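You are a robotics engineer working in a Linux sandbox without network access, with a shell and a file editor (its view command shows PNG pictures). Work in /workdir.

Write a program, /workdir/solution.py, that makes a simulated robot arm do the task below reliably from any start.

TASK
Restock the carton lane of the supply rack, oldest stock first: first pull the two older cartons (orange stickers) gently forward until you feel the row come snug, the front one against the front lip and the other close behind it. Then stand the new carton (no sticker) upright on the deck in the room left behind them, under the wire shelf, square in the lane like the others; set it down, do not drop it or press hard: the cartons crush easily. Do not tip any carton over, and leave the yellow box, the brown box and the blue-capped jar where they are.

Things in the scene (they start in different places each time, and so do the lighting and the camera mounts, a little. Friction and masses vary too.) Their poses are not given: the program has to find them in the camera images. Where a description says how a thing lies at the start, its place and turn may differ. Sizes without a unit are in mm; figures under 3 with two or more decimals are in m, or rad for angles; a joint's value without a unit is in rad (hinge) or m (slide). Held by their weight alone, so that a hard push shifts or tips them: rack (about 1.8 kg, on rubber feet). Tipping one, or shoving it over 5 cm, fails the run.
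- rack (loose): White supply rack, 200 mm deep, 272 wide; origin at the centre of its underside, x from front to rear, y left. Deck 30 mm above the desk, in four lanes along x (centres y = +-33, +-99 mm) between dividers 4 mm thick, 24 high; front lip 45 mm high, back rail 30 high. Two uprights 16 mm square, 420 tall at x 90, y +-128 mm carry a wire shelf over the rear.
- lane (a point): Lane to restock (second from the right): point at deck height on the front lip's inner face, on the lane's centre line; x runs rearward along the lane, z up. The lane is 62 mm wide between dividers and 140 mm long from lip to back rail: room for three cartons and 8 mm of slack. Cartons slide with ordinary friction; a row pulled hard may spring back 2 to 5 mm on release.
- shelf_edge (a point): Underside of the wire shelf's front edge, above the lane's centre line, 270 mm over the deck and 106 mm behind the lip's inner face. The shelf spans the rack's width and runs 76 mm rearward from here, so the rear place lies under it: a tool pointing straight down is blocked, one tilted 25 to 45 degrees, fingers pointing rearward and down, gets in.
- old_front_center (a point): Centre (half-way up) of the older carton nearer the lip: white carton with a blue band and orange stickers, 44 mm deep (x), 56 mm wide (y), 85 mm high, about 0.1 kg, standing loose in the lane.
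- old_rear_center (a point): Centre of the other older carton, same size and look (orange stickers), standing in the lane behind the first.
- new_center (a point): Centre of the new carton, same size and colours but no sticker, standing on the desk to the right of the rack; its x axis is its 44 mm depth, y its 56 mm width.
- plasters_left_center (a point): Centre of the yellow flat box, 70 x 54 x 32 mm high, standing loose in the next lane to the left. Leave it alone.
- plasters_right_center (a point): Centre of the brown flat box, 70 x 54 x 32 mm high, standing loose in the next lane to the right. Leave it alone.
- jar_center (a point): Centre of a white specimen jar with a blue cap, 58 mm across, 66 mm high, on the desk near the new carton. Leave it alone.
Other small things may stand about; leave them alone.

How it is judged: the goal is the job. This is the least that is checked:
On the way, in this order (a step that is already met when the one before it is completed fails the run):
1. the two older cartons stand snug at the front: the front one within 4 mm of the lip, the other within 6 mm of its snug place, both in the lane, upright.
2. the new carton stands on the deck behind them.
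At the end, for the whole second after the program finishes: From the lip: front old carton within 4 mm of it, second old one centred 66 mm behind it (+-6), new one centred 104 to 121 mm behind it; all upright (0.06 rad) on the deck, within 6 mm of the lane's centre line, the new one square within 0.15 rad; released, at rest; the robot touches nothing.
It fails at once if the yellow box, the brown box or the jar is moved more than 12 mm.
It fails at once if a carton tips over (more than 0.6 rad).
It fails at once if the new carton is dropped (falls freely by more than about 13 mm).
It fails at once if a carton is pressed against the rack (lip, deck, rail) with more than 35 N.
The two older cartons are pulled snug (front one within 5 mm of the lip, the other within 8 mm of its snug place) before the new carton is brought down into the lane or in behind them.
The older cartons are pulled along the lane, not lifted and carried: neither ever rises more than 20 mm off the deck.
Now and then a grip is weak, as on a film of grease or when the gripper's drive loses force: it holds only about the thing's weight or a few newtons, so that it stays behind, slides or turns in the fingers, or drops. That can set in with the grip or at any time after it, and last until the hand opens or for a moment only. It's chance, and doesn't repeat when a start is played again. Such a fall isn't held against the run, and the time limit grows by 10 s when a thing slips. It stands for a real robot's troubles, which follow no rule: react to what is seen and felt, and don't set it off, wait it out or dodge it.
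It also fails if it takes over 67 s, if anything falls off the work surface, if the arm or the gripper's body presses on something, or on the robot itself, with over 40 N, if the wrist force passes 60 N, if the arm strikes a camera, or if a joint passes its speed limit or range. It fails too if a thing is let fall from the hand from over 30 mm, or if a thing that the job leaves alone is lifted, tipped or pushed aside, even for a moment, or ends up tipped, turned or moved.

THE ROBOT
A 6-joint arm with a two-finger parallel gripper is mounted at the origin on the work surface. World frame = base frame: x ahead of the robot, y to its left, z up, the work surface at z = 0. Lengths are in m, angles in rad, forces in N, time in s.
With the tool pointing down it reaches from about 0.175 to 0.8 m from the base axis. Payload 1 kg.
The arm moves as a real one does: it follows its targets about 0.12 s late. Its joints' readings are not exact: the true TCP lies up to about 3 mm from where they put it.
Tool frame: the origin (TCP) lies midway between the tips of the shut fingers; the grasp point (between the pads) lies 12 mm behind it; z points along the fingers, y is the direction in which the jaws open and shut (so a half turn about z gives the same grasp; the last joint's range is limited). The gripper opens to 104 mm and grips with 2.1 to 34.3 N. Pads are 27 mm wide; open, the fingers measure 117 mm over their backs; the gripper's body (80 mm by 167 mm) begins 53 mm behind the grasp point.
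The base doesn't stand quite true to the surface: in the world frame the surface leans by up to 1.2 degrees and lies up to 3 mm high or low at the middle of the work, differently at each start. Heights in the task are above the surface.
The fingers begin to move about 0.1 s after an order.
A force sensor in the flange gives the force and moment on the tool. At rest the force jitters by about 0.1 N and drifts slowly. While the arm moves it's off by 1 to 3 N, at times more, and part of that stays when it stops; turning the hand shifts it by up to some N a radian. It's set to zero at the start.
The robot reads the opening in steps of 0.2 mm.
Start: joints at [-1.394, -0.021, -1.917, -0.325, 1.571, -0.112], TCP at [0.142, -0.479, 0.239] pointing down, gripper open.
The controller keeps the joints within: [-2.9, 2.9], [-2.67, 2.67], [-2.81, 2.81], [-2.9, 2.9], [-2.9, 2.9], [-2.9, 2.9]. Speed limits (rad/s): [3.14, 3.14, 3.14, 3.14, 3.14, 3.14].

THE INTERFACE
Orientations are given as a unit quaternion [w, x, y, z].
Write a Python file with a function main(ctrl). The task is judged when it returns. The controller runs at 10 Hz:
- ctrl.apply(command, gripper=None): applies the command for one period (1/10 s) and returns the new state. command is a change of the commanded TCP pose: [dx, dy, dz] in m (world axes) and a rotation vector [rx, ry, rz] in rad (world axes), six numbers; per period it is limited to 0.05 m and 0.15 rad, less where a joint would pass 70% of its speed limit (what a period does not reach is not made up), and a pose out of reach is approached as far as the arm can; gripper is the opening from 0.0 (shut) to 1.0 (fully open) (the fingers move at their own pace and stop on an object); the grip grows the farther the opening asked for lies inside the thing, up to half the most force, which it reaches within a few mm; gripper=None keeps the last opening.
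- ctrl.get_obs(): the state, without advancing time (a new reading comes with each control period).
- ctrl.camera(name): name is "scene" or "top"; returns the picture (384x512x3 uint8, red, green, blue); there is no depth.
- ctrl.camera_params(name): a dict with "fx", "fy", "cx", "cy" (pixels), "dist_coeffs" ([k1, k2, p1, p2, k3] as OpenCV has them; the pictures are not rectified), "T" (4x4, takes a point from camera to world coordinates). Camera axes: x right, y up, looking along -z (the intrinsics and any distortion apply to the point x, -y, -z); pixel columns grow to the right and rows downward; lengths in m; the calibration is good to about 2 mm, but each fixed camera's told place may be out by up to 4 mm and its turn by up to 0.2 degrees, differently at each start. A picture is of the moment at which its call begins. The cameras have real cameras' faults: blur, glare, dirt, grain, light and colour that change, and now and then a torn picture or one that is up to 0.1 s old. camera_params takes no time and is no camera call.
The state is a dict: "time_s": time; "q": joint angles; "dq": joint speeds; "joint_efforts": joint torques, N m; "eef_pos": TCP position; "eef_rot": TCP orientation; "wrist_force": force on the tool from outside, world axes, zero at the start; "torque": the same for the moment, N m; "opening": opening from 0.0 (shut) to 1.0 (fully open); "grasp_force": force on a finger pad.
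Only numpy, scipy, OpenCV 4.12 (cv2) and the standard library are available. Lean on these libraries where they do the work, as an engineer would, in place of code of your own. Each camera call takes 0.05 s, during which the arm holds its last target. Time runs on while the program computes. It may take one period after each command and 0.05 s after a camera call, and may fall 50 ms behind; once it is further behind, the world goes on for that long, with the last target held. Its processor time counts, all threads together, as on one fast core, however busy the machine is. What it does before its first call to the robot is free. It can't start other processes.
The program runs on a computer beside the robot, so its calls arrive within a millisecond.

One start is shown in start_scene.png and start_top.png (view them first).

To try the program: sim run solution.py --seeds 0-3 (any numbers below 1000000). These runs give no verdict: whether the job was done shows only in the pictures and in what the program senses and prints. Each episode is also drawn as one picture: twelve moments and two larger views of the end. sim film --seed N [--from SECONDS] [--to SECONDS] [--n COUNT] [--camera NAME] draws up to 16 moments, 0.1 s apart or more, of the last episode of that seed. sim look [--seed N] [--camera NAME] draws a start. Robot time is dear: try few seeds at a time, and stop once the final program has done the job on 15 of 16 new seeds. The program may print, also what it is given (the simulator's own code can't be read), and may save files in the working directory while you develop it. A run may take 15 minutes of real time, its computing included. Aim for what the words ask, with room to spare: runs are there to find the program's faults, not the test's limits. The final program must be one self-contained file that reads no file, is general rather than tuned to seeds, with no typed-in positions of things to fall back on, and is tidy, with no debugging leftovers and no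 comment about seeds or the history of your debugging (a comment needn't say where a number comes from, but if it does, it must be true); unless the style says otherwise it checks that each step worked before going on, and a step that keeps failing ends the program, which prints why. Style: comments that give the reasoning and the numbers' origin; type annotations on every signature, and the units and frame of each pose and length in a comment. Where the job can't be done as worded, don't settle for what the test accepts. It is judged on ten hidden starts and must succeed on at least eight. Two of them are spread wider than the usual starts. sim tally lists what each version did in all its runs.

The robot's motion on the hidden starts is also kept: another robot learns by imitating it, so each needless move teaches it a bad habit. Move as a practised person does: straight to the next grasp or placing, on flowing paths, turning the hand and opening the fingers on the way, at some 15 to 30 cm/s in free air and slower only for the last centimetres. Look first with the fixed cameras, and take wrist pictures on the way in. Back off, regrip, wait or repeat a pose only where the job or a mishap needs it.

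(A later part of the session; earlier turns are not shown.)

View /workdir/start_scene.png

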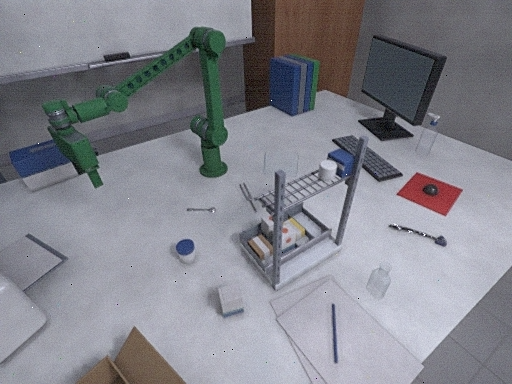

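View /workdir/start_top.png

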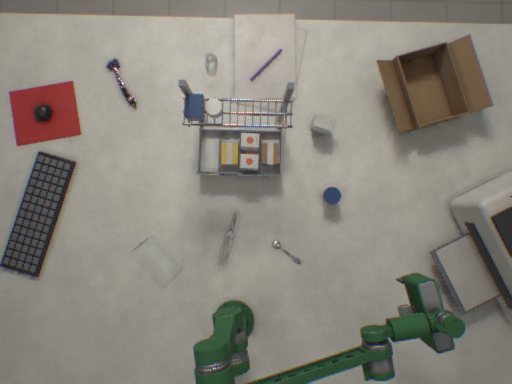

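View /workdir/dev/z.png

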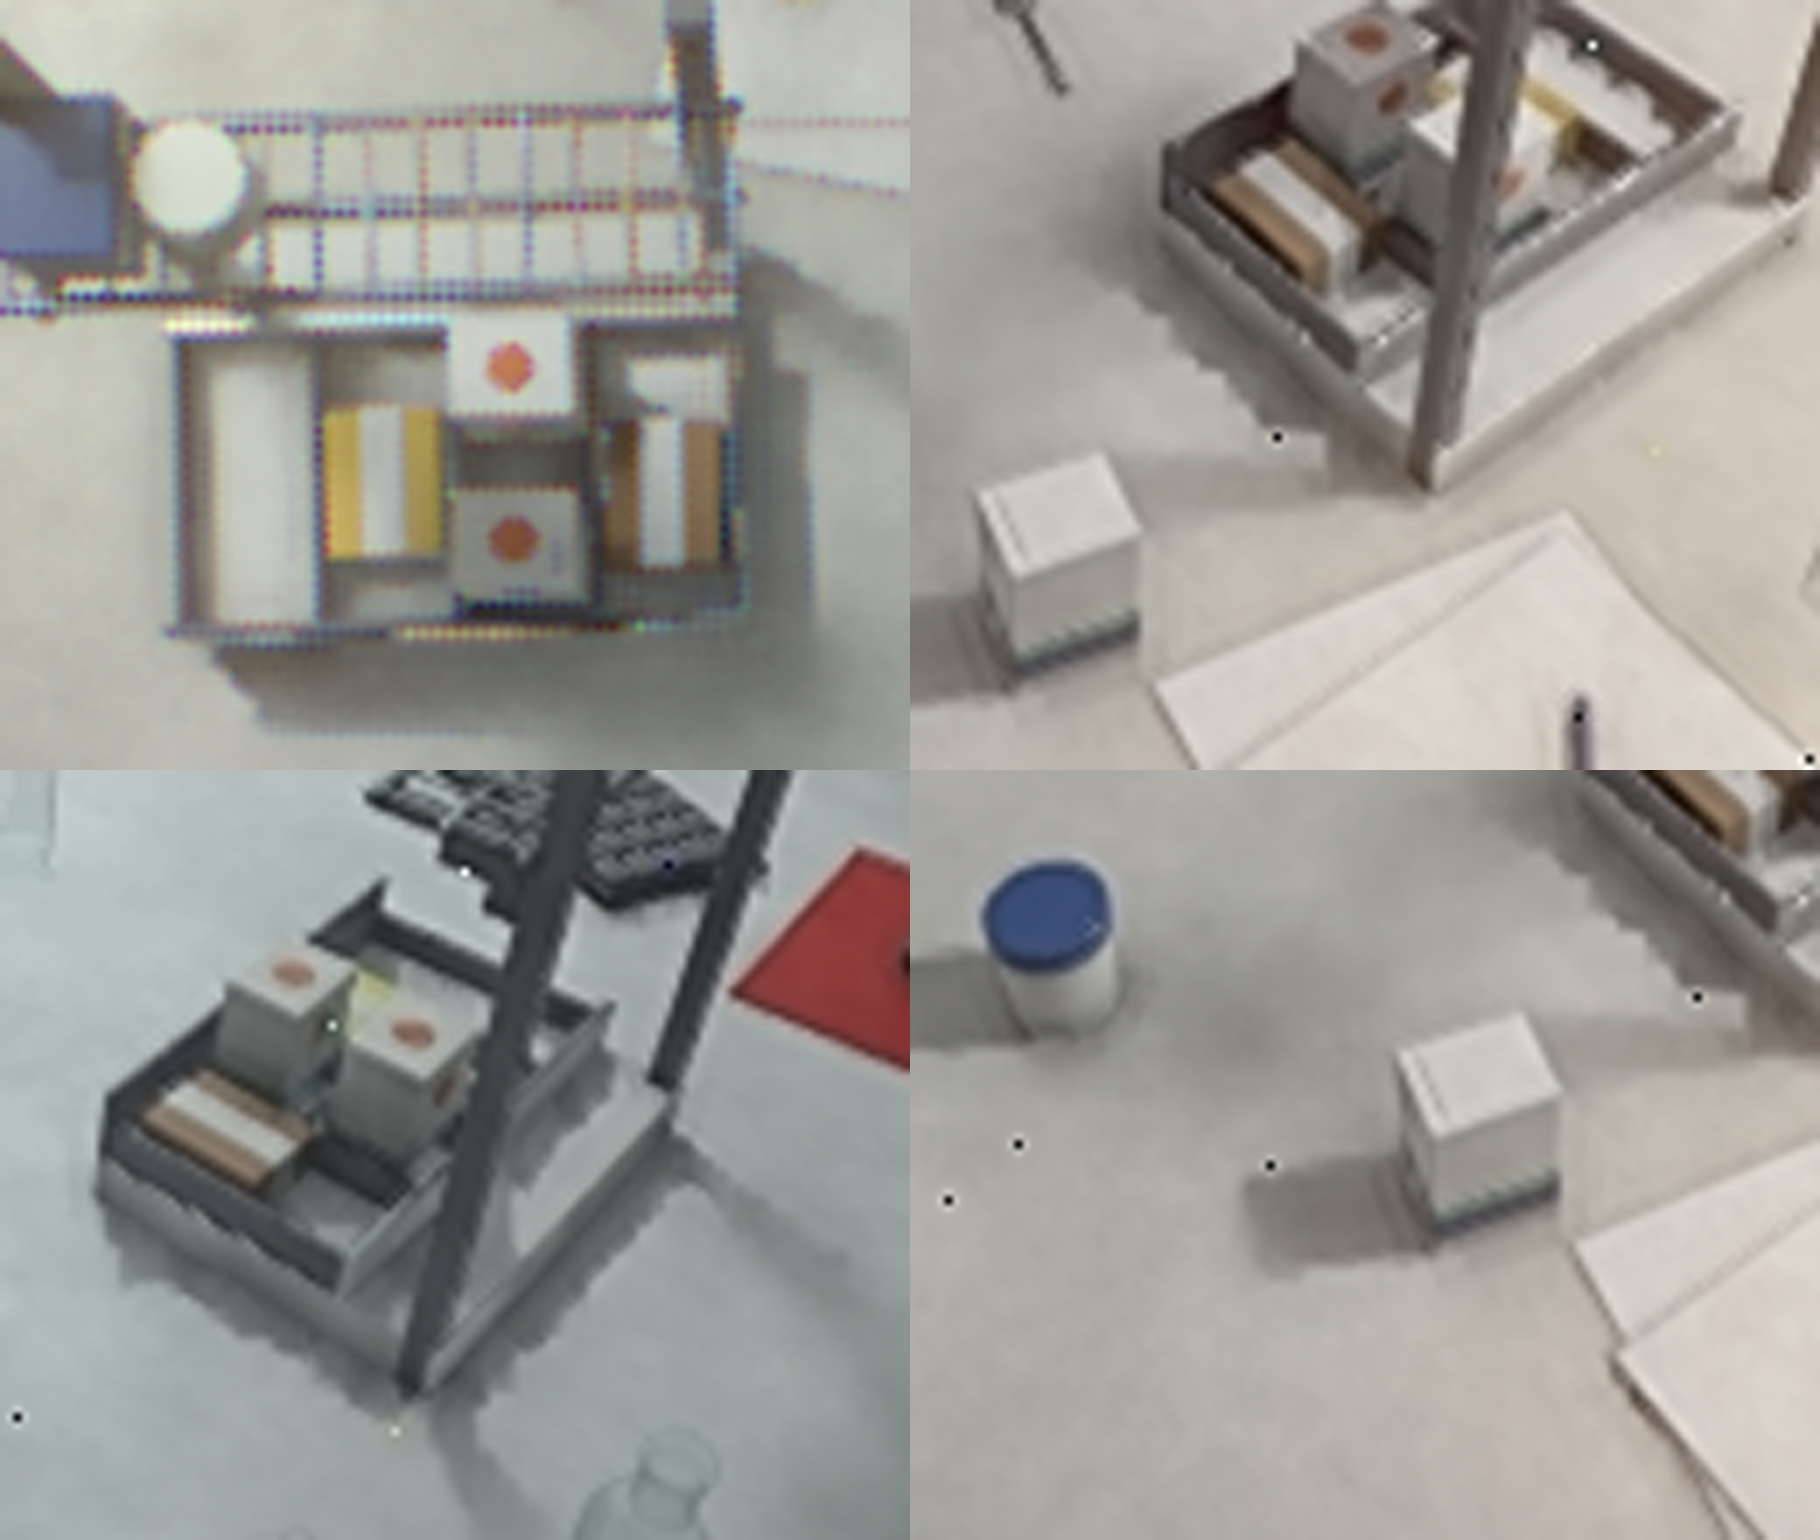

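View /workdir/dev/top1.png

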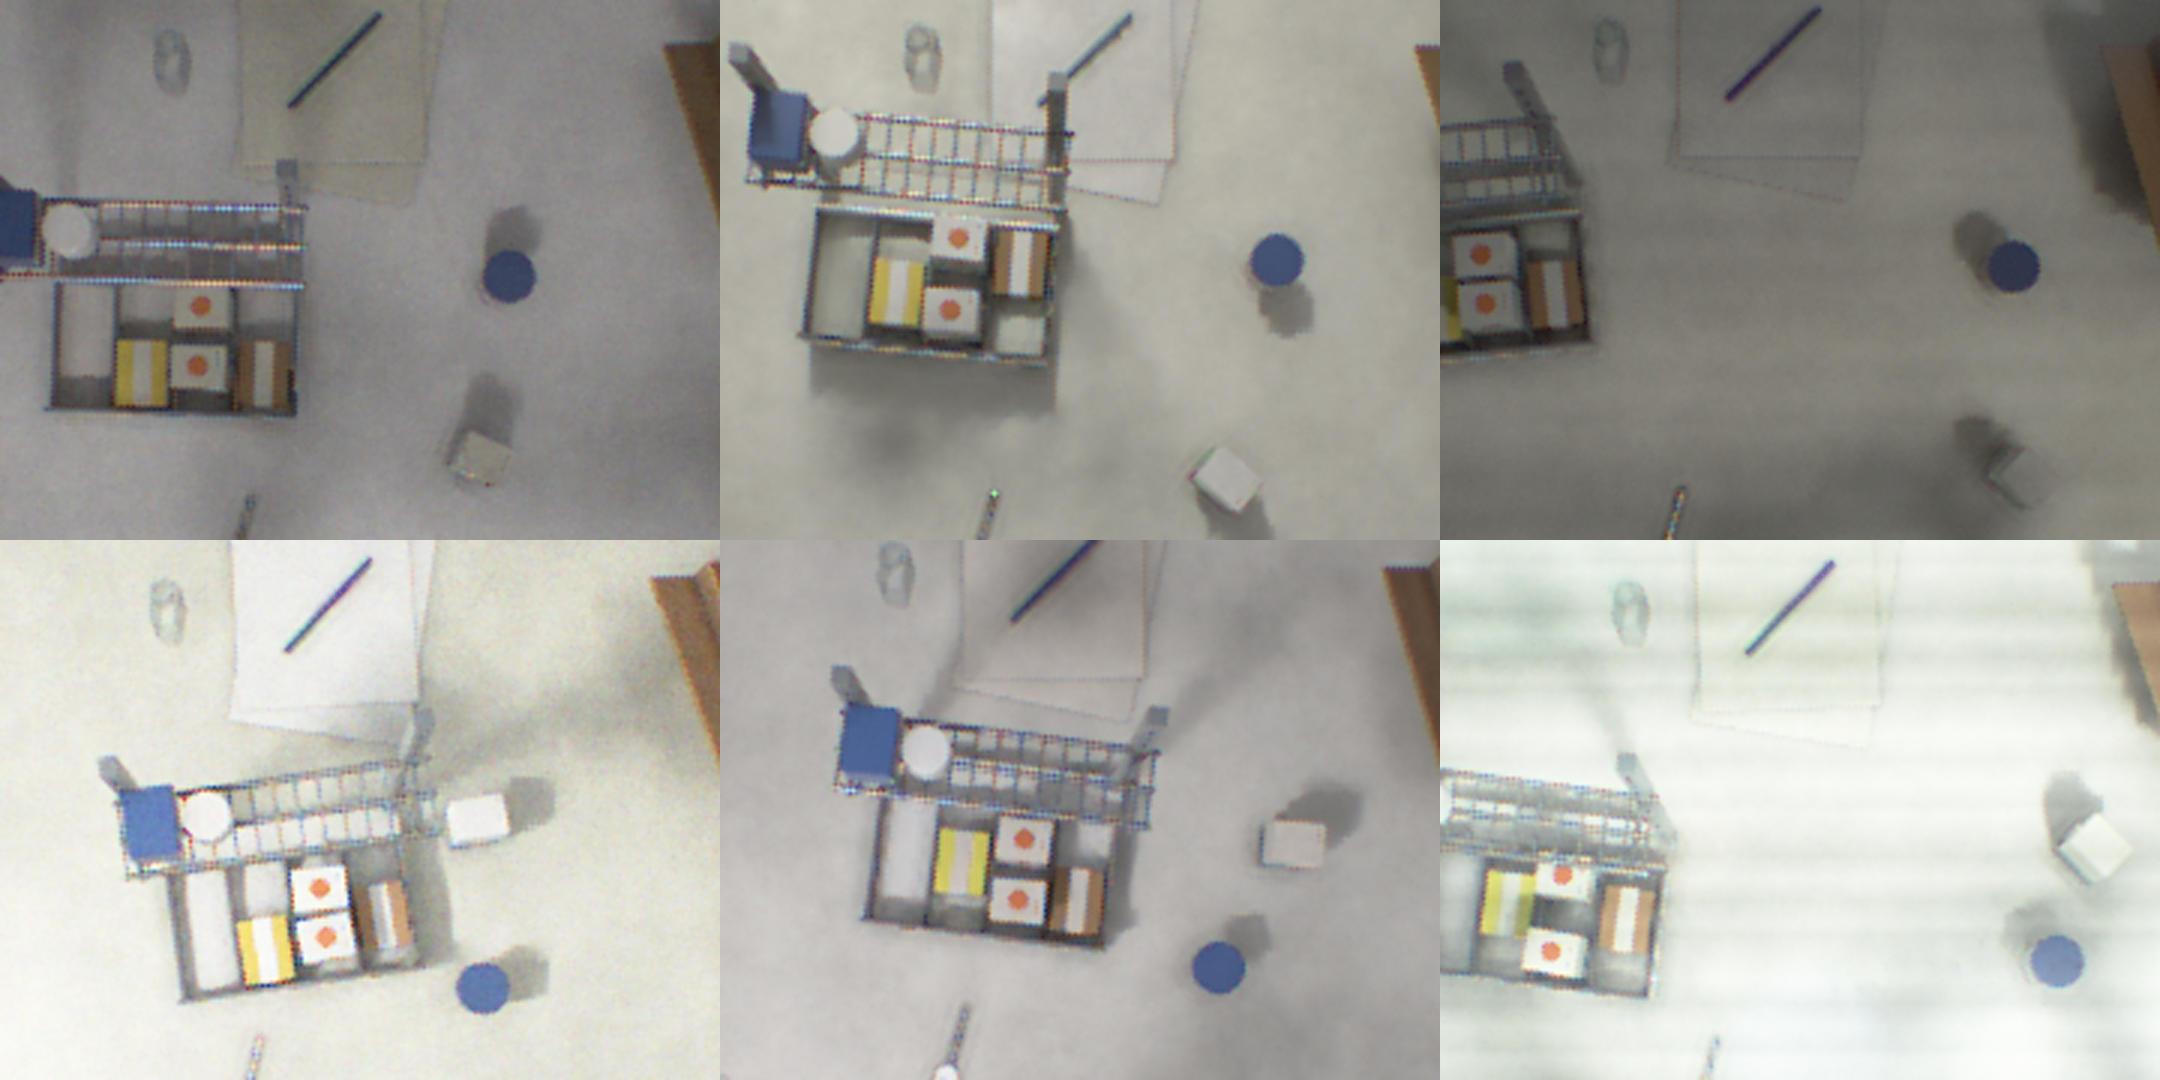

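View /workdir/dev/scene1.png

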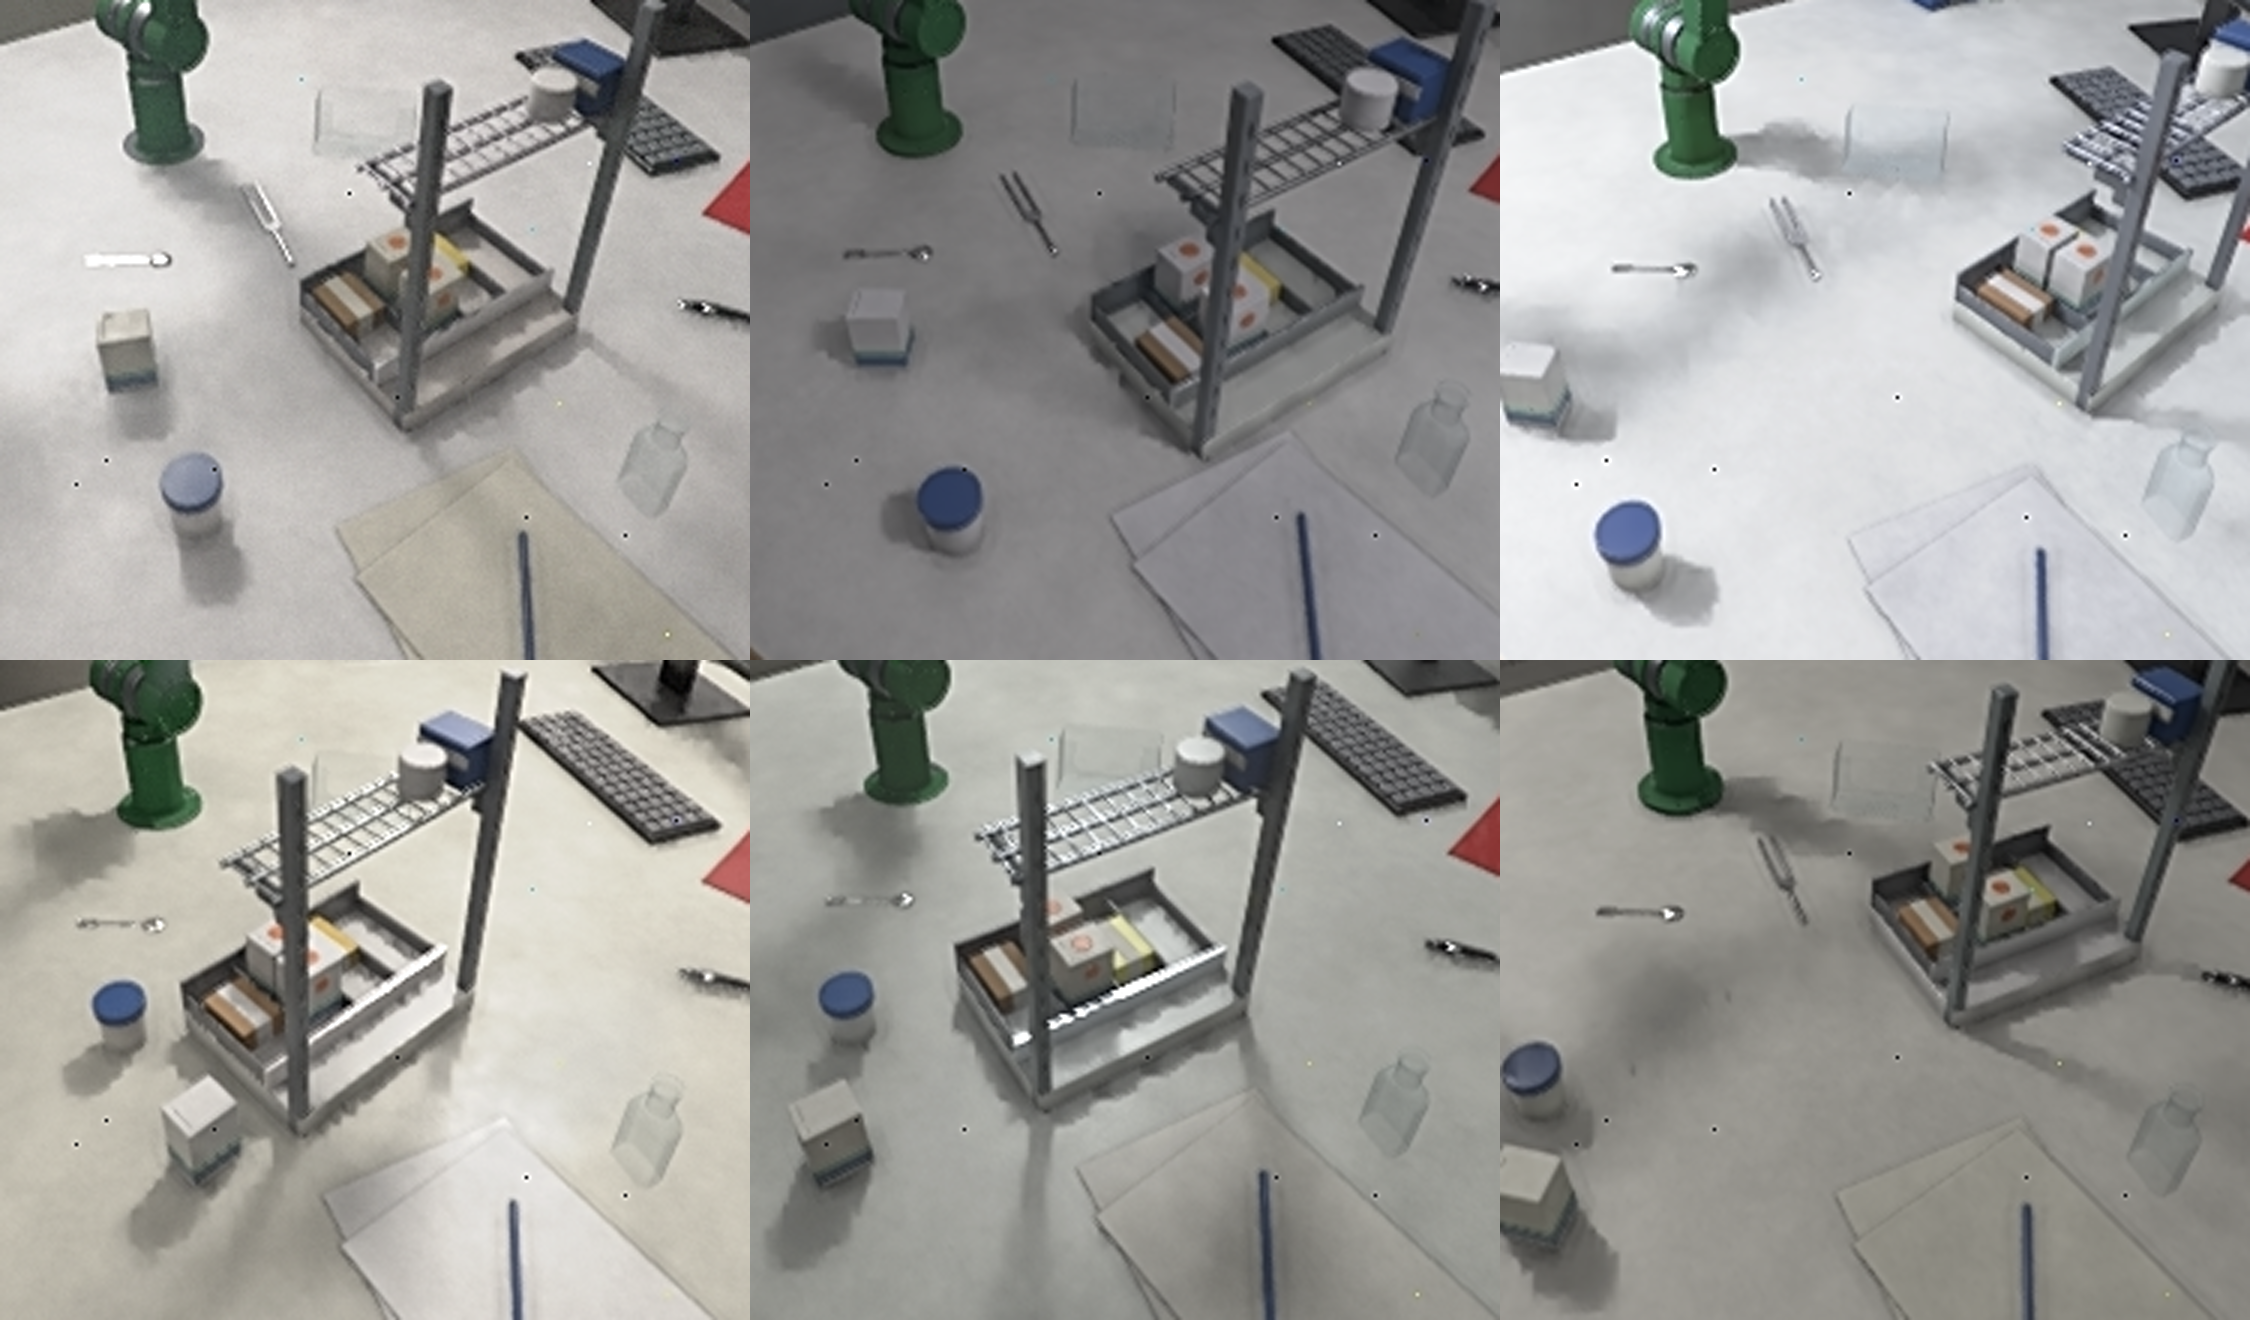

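```bash
cd /workdir; cat > dev/p0.py <<'E'
import pickle,numpy as np,cv2
from scipy.spatial.transform import Rotation as Rot
from scipy import optimize, ndimage
class View:
    def __init__(s,frames,p):
        s.rgb=np.median(frames,0).astype(np.float32)
        s.T=np.array(p["T"]); s.p=p; s.c=s.T[:3,3]
        K=np.array([[p["fx"],0,p["cx"]],[0,p["fy"],p["cy"]],[0,0,1]])
        s.M=K@np.diag([1,-1,-1])@s.T[:3,:3].T
        g=np.log(s.rgb@np.float32([.3,.55,.15])+10)
        g=cv2.GaussianBlur(g,(0,0),.7)
        s.g=g
        s.grad=np.dstack([cv2.Sobel(g,-1,1,0)/8,cv2.Sobel(g,-1,0,1)/8])
    def proj(s,P):
        h=(P-s.c)@s.M.T; return h[...,:2]/h[...,2:]
    def back(s,uv,z):
        d=np.linalg.solve(s.M,[uv[0],uv[1],1]); return s.c+d*(z-s.c[2])/d[2]
def samp(im,uv):
    sh=uv.shape[:-1]; m=uv.reshape(-1,sh[-1],2).astype(np.float32)
    return cv2.remap(im,m,None,cv2.INTER_LINEAR).reshape(sh+im.shape[2:])
def load(i):
    d=pickle.load(open(f"/workdir/data/{i}.pkl","rb"))
    return View(d["top"],d["top_p"]),View(d["scene"],d["scene_p"])
def stickers(v):
    im=cv2.GaussianBlur(v.rgb,(0,0),.8)+8
    r,g,b=np.log(im).transpose(2,0,1)
    o=r-g
    dog=cv2.GaussianBlur(o,(0,0),1.8)-cv2.dilate(cv2.GaussianBlur(o,(0,0),1.2),ring)
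    pk=(dog==ndimage.maximum_filter(dog,7))&(dog>0.05)
    ys,xs=np.nonzero(pk); k=np.argsort(-dog[ys,xs])[:5]
    return [(xs[j],ys[j],round(float(dog[ys[j],xs[j]]),2)) for j in k]
yy,xx=np.mgrid[-7:8,-7:8]; ring=(abs(np.hypot(xx,yy)-6)<.5).astype(np.uint8)
def boxedges(x0,x1,y0,y1,z0,z1):
    E=[]
    for a in (y0,y1):
        for b in (z0,z1): E.append([(x0,a,b),(x1,a,b)])
    for a in (x0,x1):
        for b in (z0,z1): E.append([(a,y0,b),(a,y1,b)])
        for b in (y0,y1): E.append([(a,b,z0),(a,b,z1)])
    return np.array(E)/1000
def xf(pose,P):
    R=(Rot.from_rotvec([pose[4],pose[5],0])*Rot.from_rotvec([0,0,pose[2]])).as_matrix()
    return P@R.T+[pose[0],pose[1],pose[3]]
if __name__=="__main__":
  out=[];res={}
  for i in range(12):
    t,s=load(i); st=stickers(t); 
    P=sorted([t.back(q,.115) for q in st[:2]],key=lambda p:p[0])
    yaw=np.arctan2(*(P[1]-P[0])[[1,0]]); m=(P[0]+P[1])/2
    U=np.array([(90,y,z) for y in(-128,128) for z in np.linspace(50,410,25)])/1000
    def sc(p):
        W=xf(p,U); tot=0
        for v in (s,t):
            uv=v.proj(W); d=uv[24]-uv[0]; 
            for k in (slice(0,25),slice(25,50)):
                u=uv[k]; d=u[-1]-u[0]; n=np.array([-d[1],d[0]])/np.hypot(*d)
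                w=np.linalg.norm(W[k]-v.c,axis=1)[:,None]**-1*v.p["fx"]*.0105
                a=samp(v.grad,u+n*w)@n; b=-samp(v.grad,u-n*w)@n
                tot+=(np.tanh(a*10)+np.tanh(b*10))[(0 if v is s else 17):].sum()
        return -tot
    best=[]
    for dy in np.radians(np.arange(-8,9,2)):
      for dx in np.arange(0,.05,.005):
        c,sn=np.cos(yaw+dy),np.sin(yaw+dy)
        p=np.array([m[0]+c*dx-sn*.033,m[1]+sn*dx+c*.033,yaw+dy,0,0,0]); best.append((sc(p),tuple(p)))
    p0=np.array(min(best)[1]); S=np.array([.003,.003,.02,.003,.01,.01])
    r=optimize.minimize(lambda x:sc(p0+x*S)+.5*(x[3:]**2).sum(),np.zeros(6),method="Powell")
    p=p0+r.x*S; res[i]=p
    print(i,st,np.round(p,3),round(r.fun,1))
    if i in(3,4,9):
      row=[]
      for v in (t,s):
        c=v.proj(xf(p,np.array([0,0,.17]))).astype(int); k=6; x0,y0=c-[70,65 if v is t else 65]
        im=cv2.resize(v.rgb[y0:y0+130,x0:x0+140,::-1].astype(np.uint8),None,fx=k,fy=k,interpolation=cv2.INTER_CUBIC)
        for E in [boxedges(-100,100,-136,136,0,30),boxedges(-100,-96,-136,136,30,75),boxedges(44,48,-136,136,30,60),boxedges(82,98,120,136,0,420),boxedges(82,98,-136,-120,0,420),boxedges(10,86,-136,136,300,300)]:
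            for e in E:
                a,b=((v.proj(xf(p,e))-[x0,y0]+.5)*k).astype(int); cv2.line(im,tuple(a),tuple(b),(0,0,255),1)
        row.append(im)
      out.append(np.hstack(row))
  cv2.imwrite("dev/z.png",np.vstack(out)); pickle.dump(res,open("dev/r0.pkl","wb"))
E
python3 dev/p0.py | sed 's/np.int64//g'
```

View /workdir/dev/z.png

```text
0 [((236), (144), 0.27), ((511), (194), 0.17), ((233), (164), 0.13), ((370), (383), 0.09), ((278), (113), 0.05)] [ 0.484 -0.408  1.28  -0.     0.     0.005] -6.6
1 [((164), (141), 0.3), ((167), (163), 0.3), ((69), (98), 0.25), ((379), (369), 0.05)] [ 0.587  0.256  0.19  -0.004 -0.002  0.005] -90.5
2 [((229), (146), 0.29), ((226), (165), 0.29), ((290), (260), 0.11), ((272), (244), 0.09), ((198), (368), 0.06)] [ 0.577  0.044 -0.126 -0.     0.004 -0.004] -92.1
3 [((218), (157), 0.27), ((217), (132), 0.26), ((229), (383), 0.16), ((36), (383), 0.09), ((61), (117), 0.06)] [ 0.582  0.113  0.074 -0.001  0.015 -0.012] -96.1
4 [((242), (142), 0.3), ((238), (164), 0.26), ((279), (124), 0.1), ((511), (201), 0.09), ((380), (375), 0.06)] [ 0.59   0.028 -0.114 -0.001  0.001  0.006] -89.1
5 [((213), (165), 0.29), ((213), (185), 0.25), ((274), (243), 0.09), ((122), (99), 0.06), ((201), (370), 0.05)] [ 0.513  0.091 -0.059 -0.     0.008 -0.   ] -92.2
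6 [((215), (172), 0.29), ((216), (152), 0.23), ((111), (73), 0.09), ((126), (103), 0.09), ((282), (256), 0.08)] [ 0.556  0.084 -0.027 -0.001 -0.    -0.002] -83.8
7 [((226), (153), 0.28), ((229), (129), 0.25), ((134), (99), 0.1), ((200), (89), 0.07), ((122), (72), 0.07)] [ 0.615  0.073 -0.075 -0.     0.01  -0.008] -98.8
8 [((165), (151), 0.29), ((163), (135), 0.26), ((0), (247), 0.1), ((272), (249), 0.08), ((2), (266), 0.05)] [ 0.604  0.247  0.121 -0.004 -0.003  0.004] -72.6
9 [((256), (165), 0.23), ((258), (182), 0.2), ((247), (185), 0.1), ((133), (116), 0.09), ((259), (382), 0.06)] [ 0.516 -0.038  0.125  0.002  0.     0.01 ] -97.4
10 [((251), (149), 0.29), ((249), (170), 0.29), ((131), (99), 0.11), ((196), (364), 0.08), ((243), (115), 0.06)] [ 0.547 -0.03  -0.105 -0.     0.     0.   ] -96.1
11 [((190), (161), 0.24), ((186), (186), 0.23)] [ 0.515  0.195 -0.151 -0.004 -0.     0.002] -61.4
```

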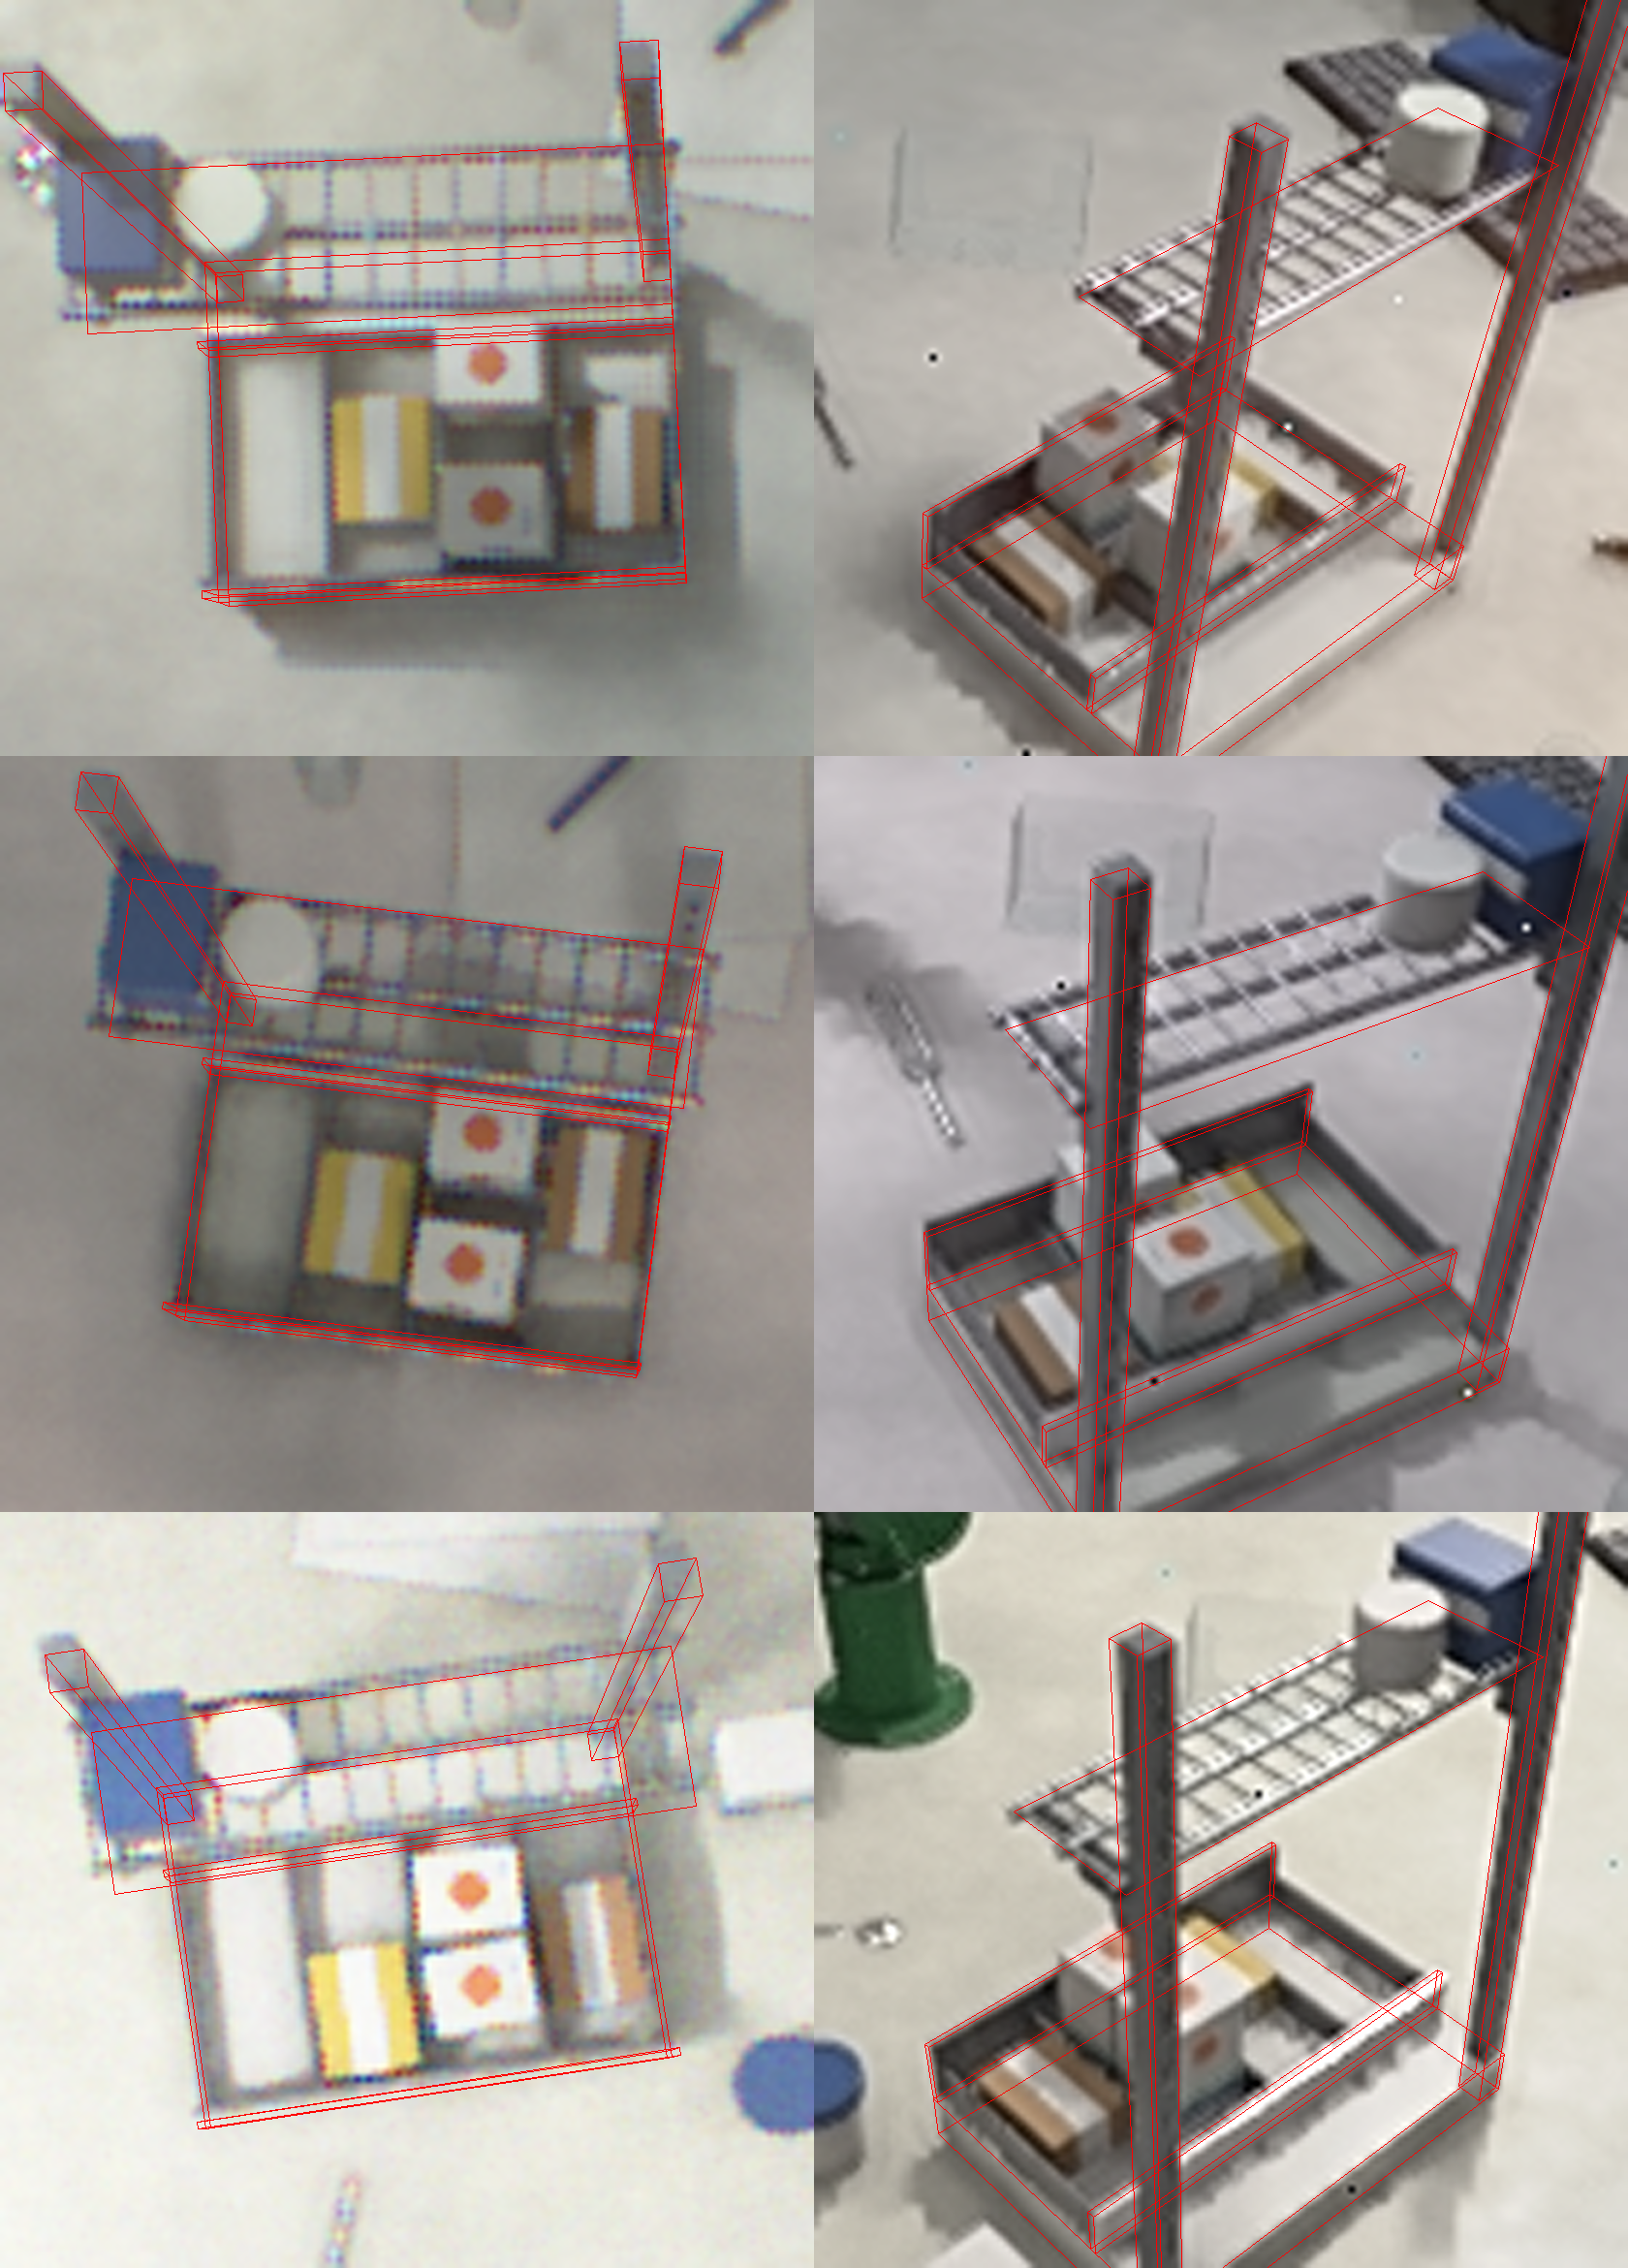

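```bash
cd /workdir; cat > dev/p1.py <<'E'
import sys; sys.path.insert(0,'dev')
from p0 import *
res=pickle.load(open("dev/r0.pkl","rb"))
# mean rectified pictures on the shelf plane and the divider-top plane
rows=[]
for z in (.304,.054):
  row=[]
  for ci in (0,1):
    acc=0;acc2=0
    for i in range(1,11):
        v=load(i)[ci]
        X,Y=np.meshgrid(np.arange(130,-120,-1/3)/1000,np.arange(160,-160,-1/3)/1000,indexing='ij')
        P=np.dstack([X,Y,X*0+z]); im=samp(v.rgb,v.proj(xf(res[i],P))); acc=acc+im/np.median(im)
    im=np.clip(acc/10*160,0,255).astype(np.uint8)[...,::-1].copy()
    for x in range(-100,130,50): cv2.line(im,(0,(130-x)*3),(30,(130-x)*3),(0,0,255)); 
    for y in range(-150,160,50): cv2.line(im,((160-y)*3,0),((160-y)*3,30),(0,0,255))
    row.append(im)
  rows.append(np.hstack(row))
cv2.imwrite("dev/z.png",np.vstack(rows))
E
python3 dev/p1.py
cat > dev/probe.py <<'E'
import numpy as np, pickle
from scipy.spatial.transform import Rotation as Rot
def R_of(q): return Rot.from_quat([q[1],q[2],q[3],q[0]])
def main(ctrl):
    o=ctrl.get_obs(); st={"p":o["eef_pos"].copy(),"R":R_of(o["eef_rot"])}; log=[]; pics=[]
    def tool(yaw,t): return Rot.from_euler("z",yaw)*Rot.from_euler("y",-t)*Rot.from_euler("x",np.pi)
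    def go(p,R,n,g=None,lin=False):
        p0,R0=st["p"].copy(),st["R"]; rv=(R*R0.inv()).as_rotvec()
        for k in range(1,n+1):
            s=k/n; s=s if lin else s*s*(3-2*s)
            pk=p0+(np.array(p)-p0)*s; Rk=Rot.from_rotvec(rv*s)*R0
            o=ctrl.apply(np.r_[pk-st["p"],(Rk*st["R"].inv()).as_rotvec()],g); st["p"]=pk; st["R"]=Rk
            log.append((o,pk,Rk.as_quat()))
    def pic(): pics.append((ctrl.get_obs(),ctrl.camera("top"),ctrl.camera("scene")))
    R=tool(0,.55)
    go([.36,-.2,.2],R,22,.75); go([.36,-.2,.2],R,6); pic()
    go([.34,-.2,.2],R,10,lin=True); go([.34,-.2,.2],R,4)
    go([.34,-.2,.18],R,10,lin=True); go([.34,-.2,.18],R,4)
    go([.34,-.19,.18],R,10,lin=True);go([.34,-.19,.18],R,4)
    R=tool(-.6,.55)
    go([.5,-.33,.22],R,14,.5); go([.5,-.33,.22],R,6); pic()
    R=tool(.95,.55)
    go([.55,-.33,.22],R,20,0.); go([.55,-.33,.22],R,6); pic()
    pickle.dump((log,pics,ctrl.camera_params("top"),ctrl.camera_params("scene")),open("/workdir/dev/probe.pkl","wb"))
E
sim run dev/probe.py --seeds 1
```

View /workdir/dev/z.png

```text
seed 1: ran (13.2 s)
  peaks (forces smoothed over 0.04 s; joint_speed as a share of its limit): {'wrist_N': 0.41, 'joint_speed': 0.42}
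seed 1 drawn, picture: /workdir/pics/film_13_1.png
1 run
```

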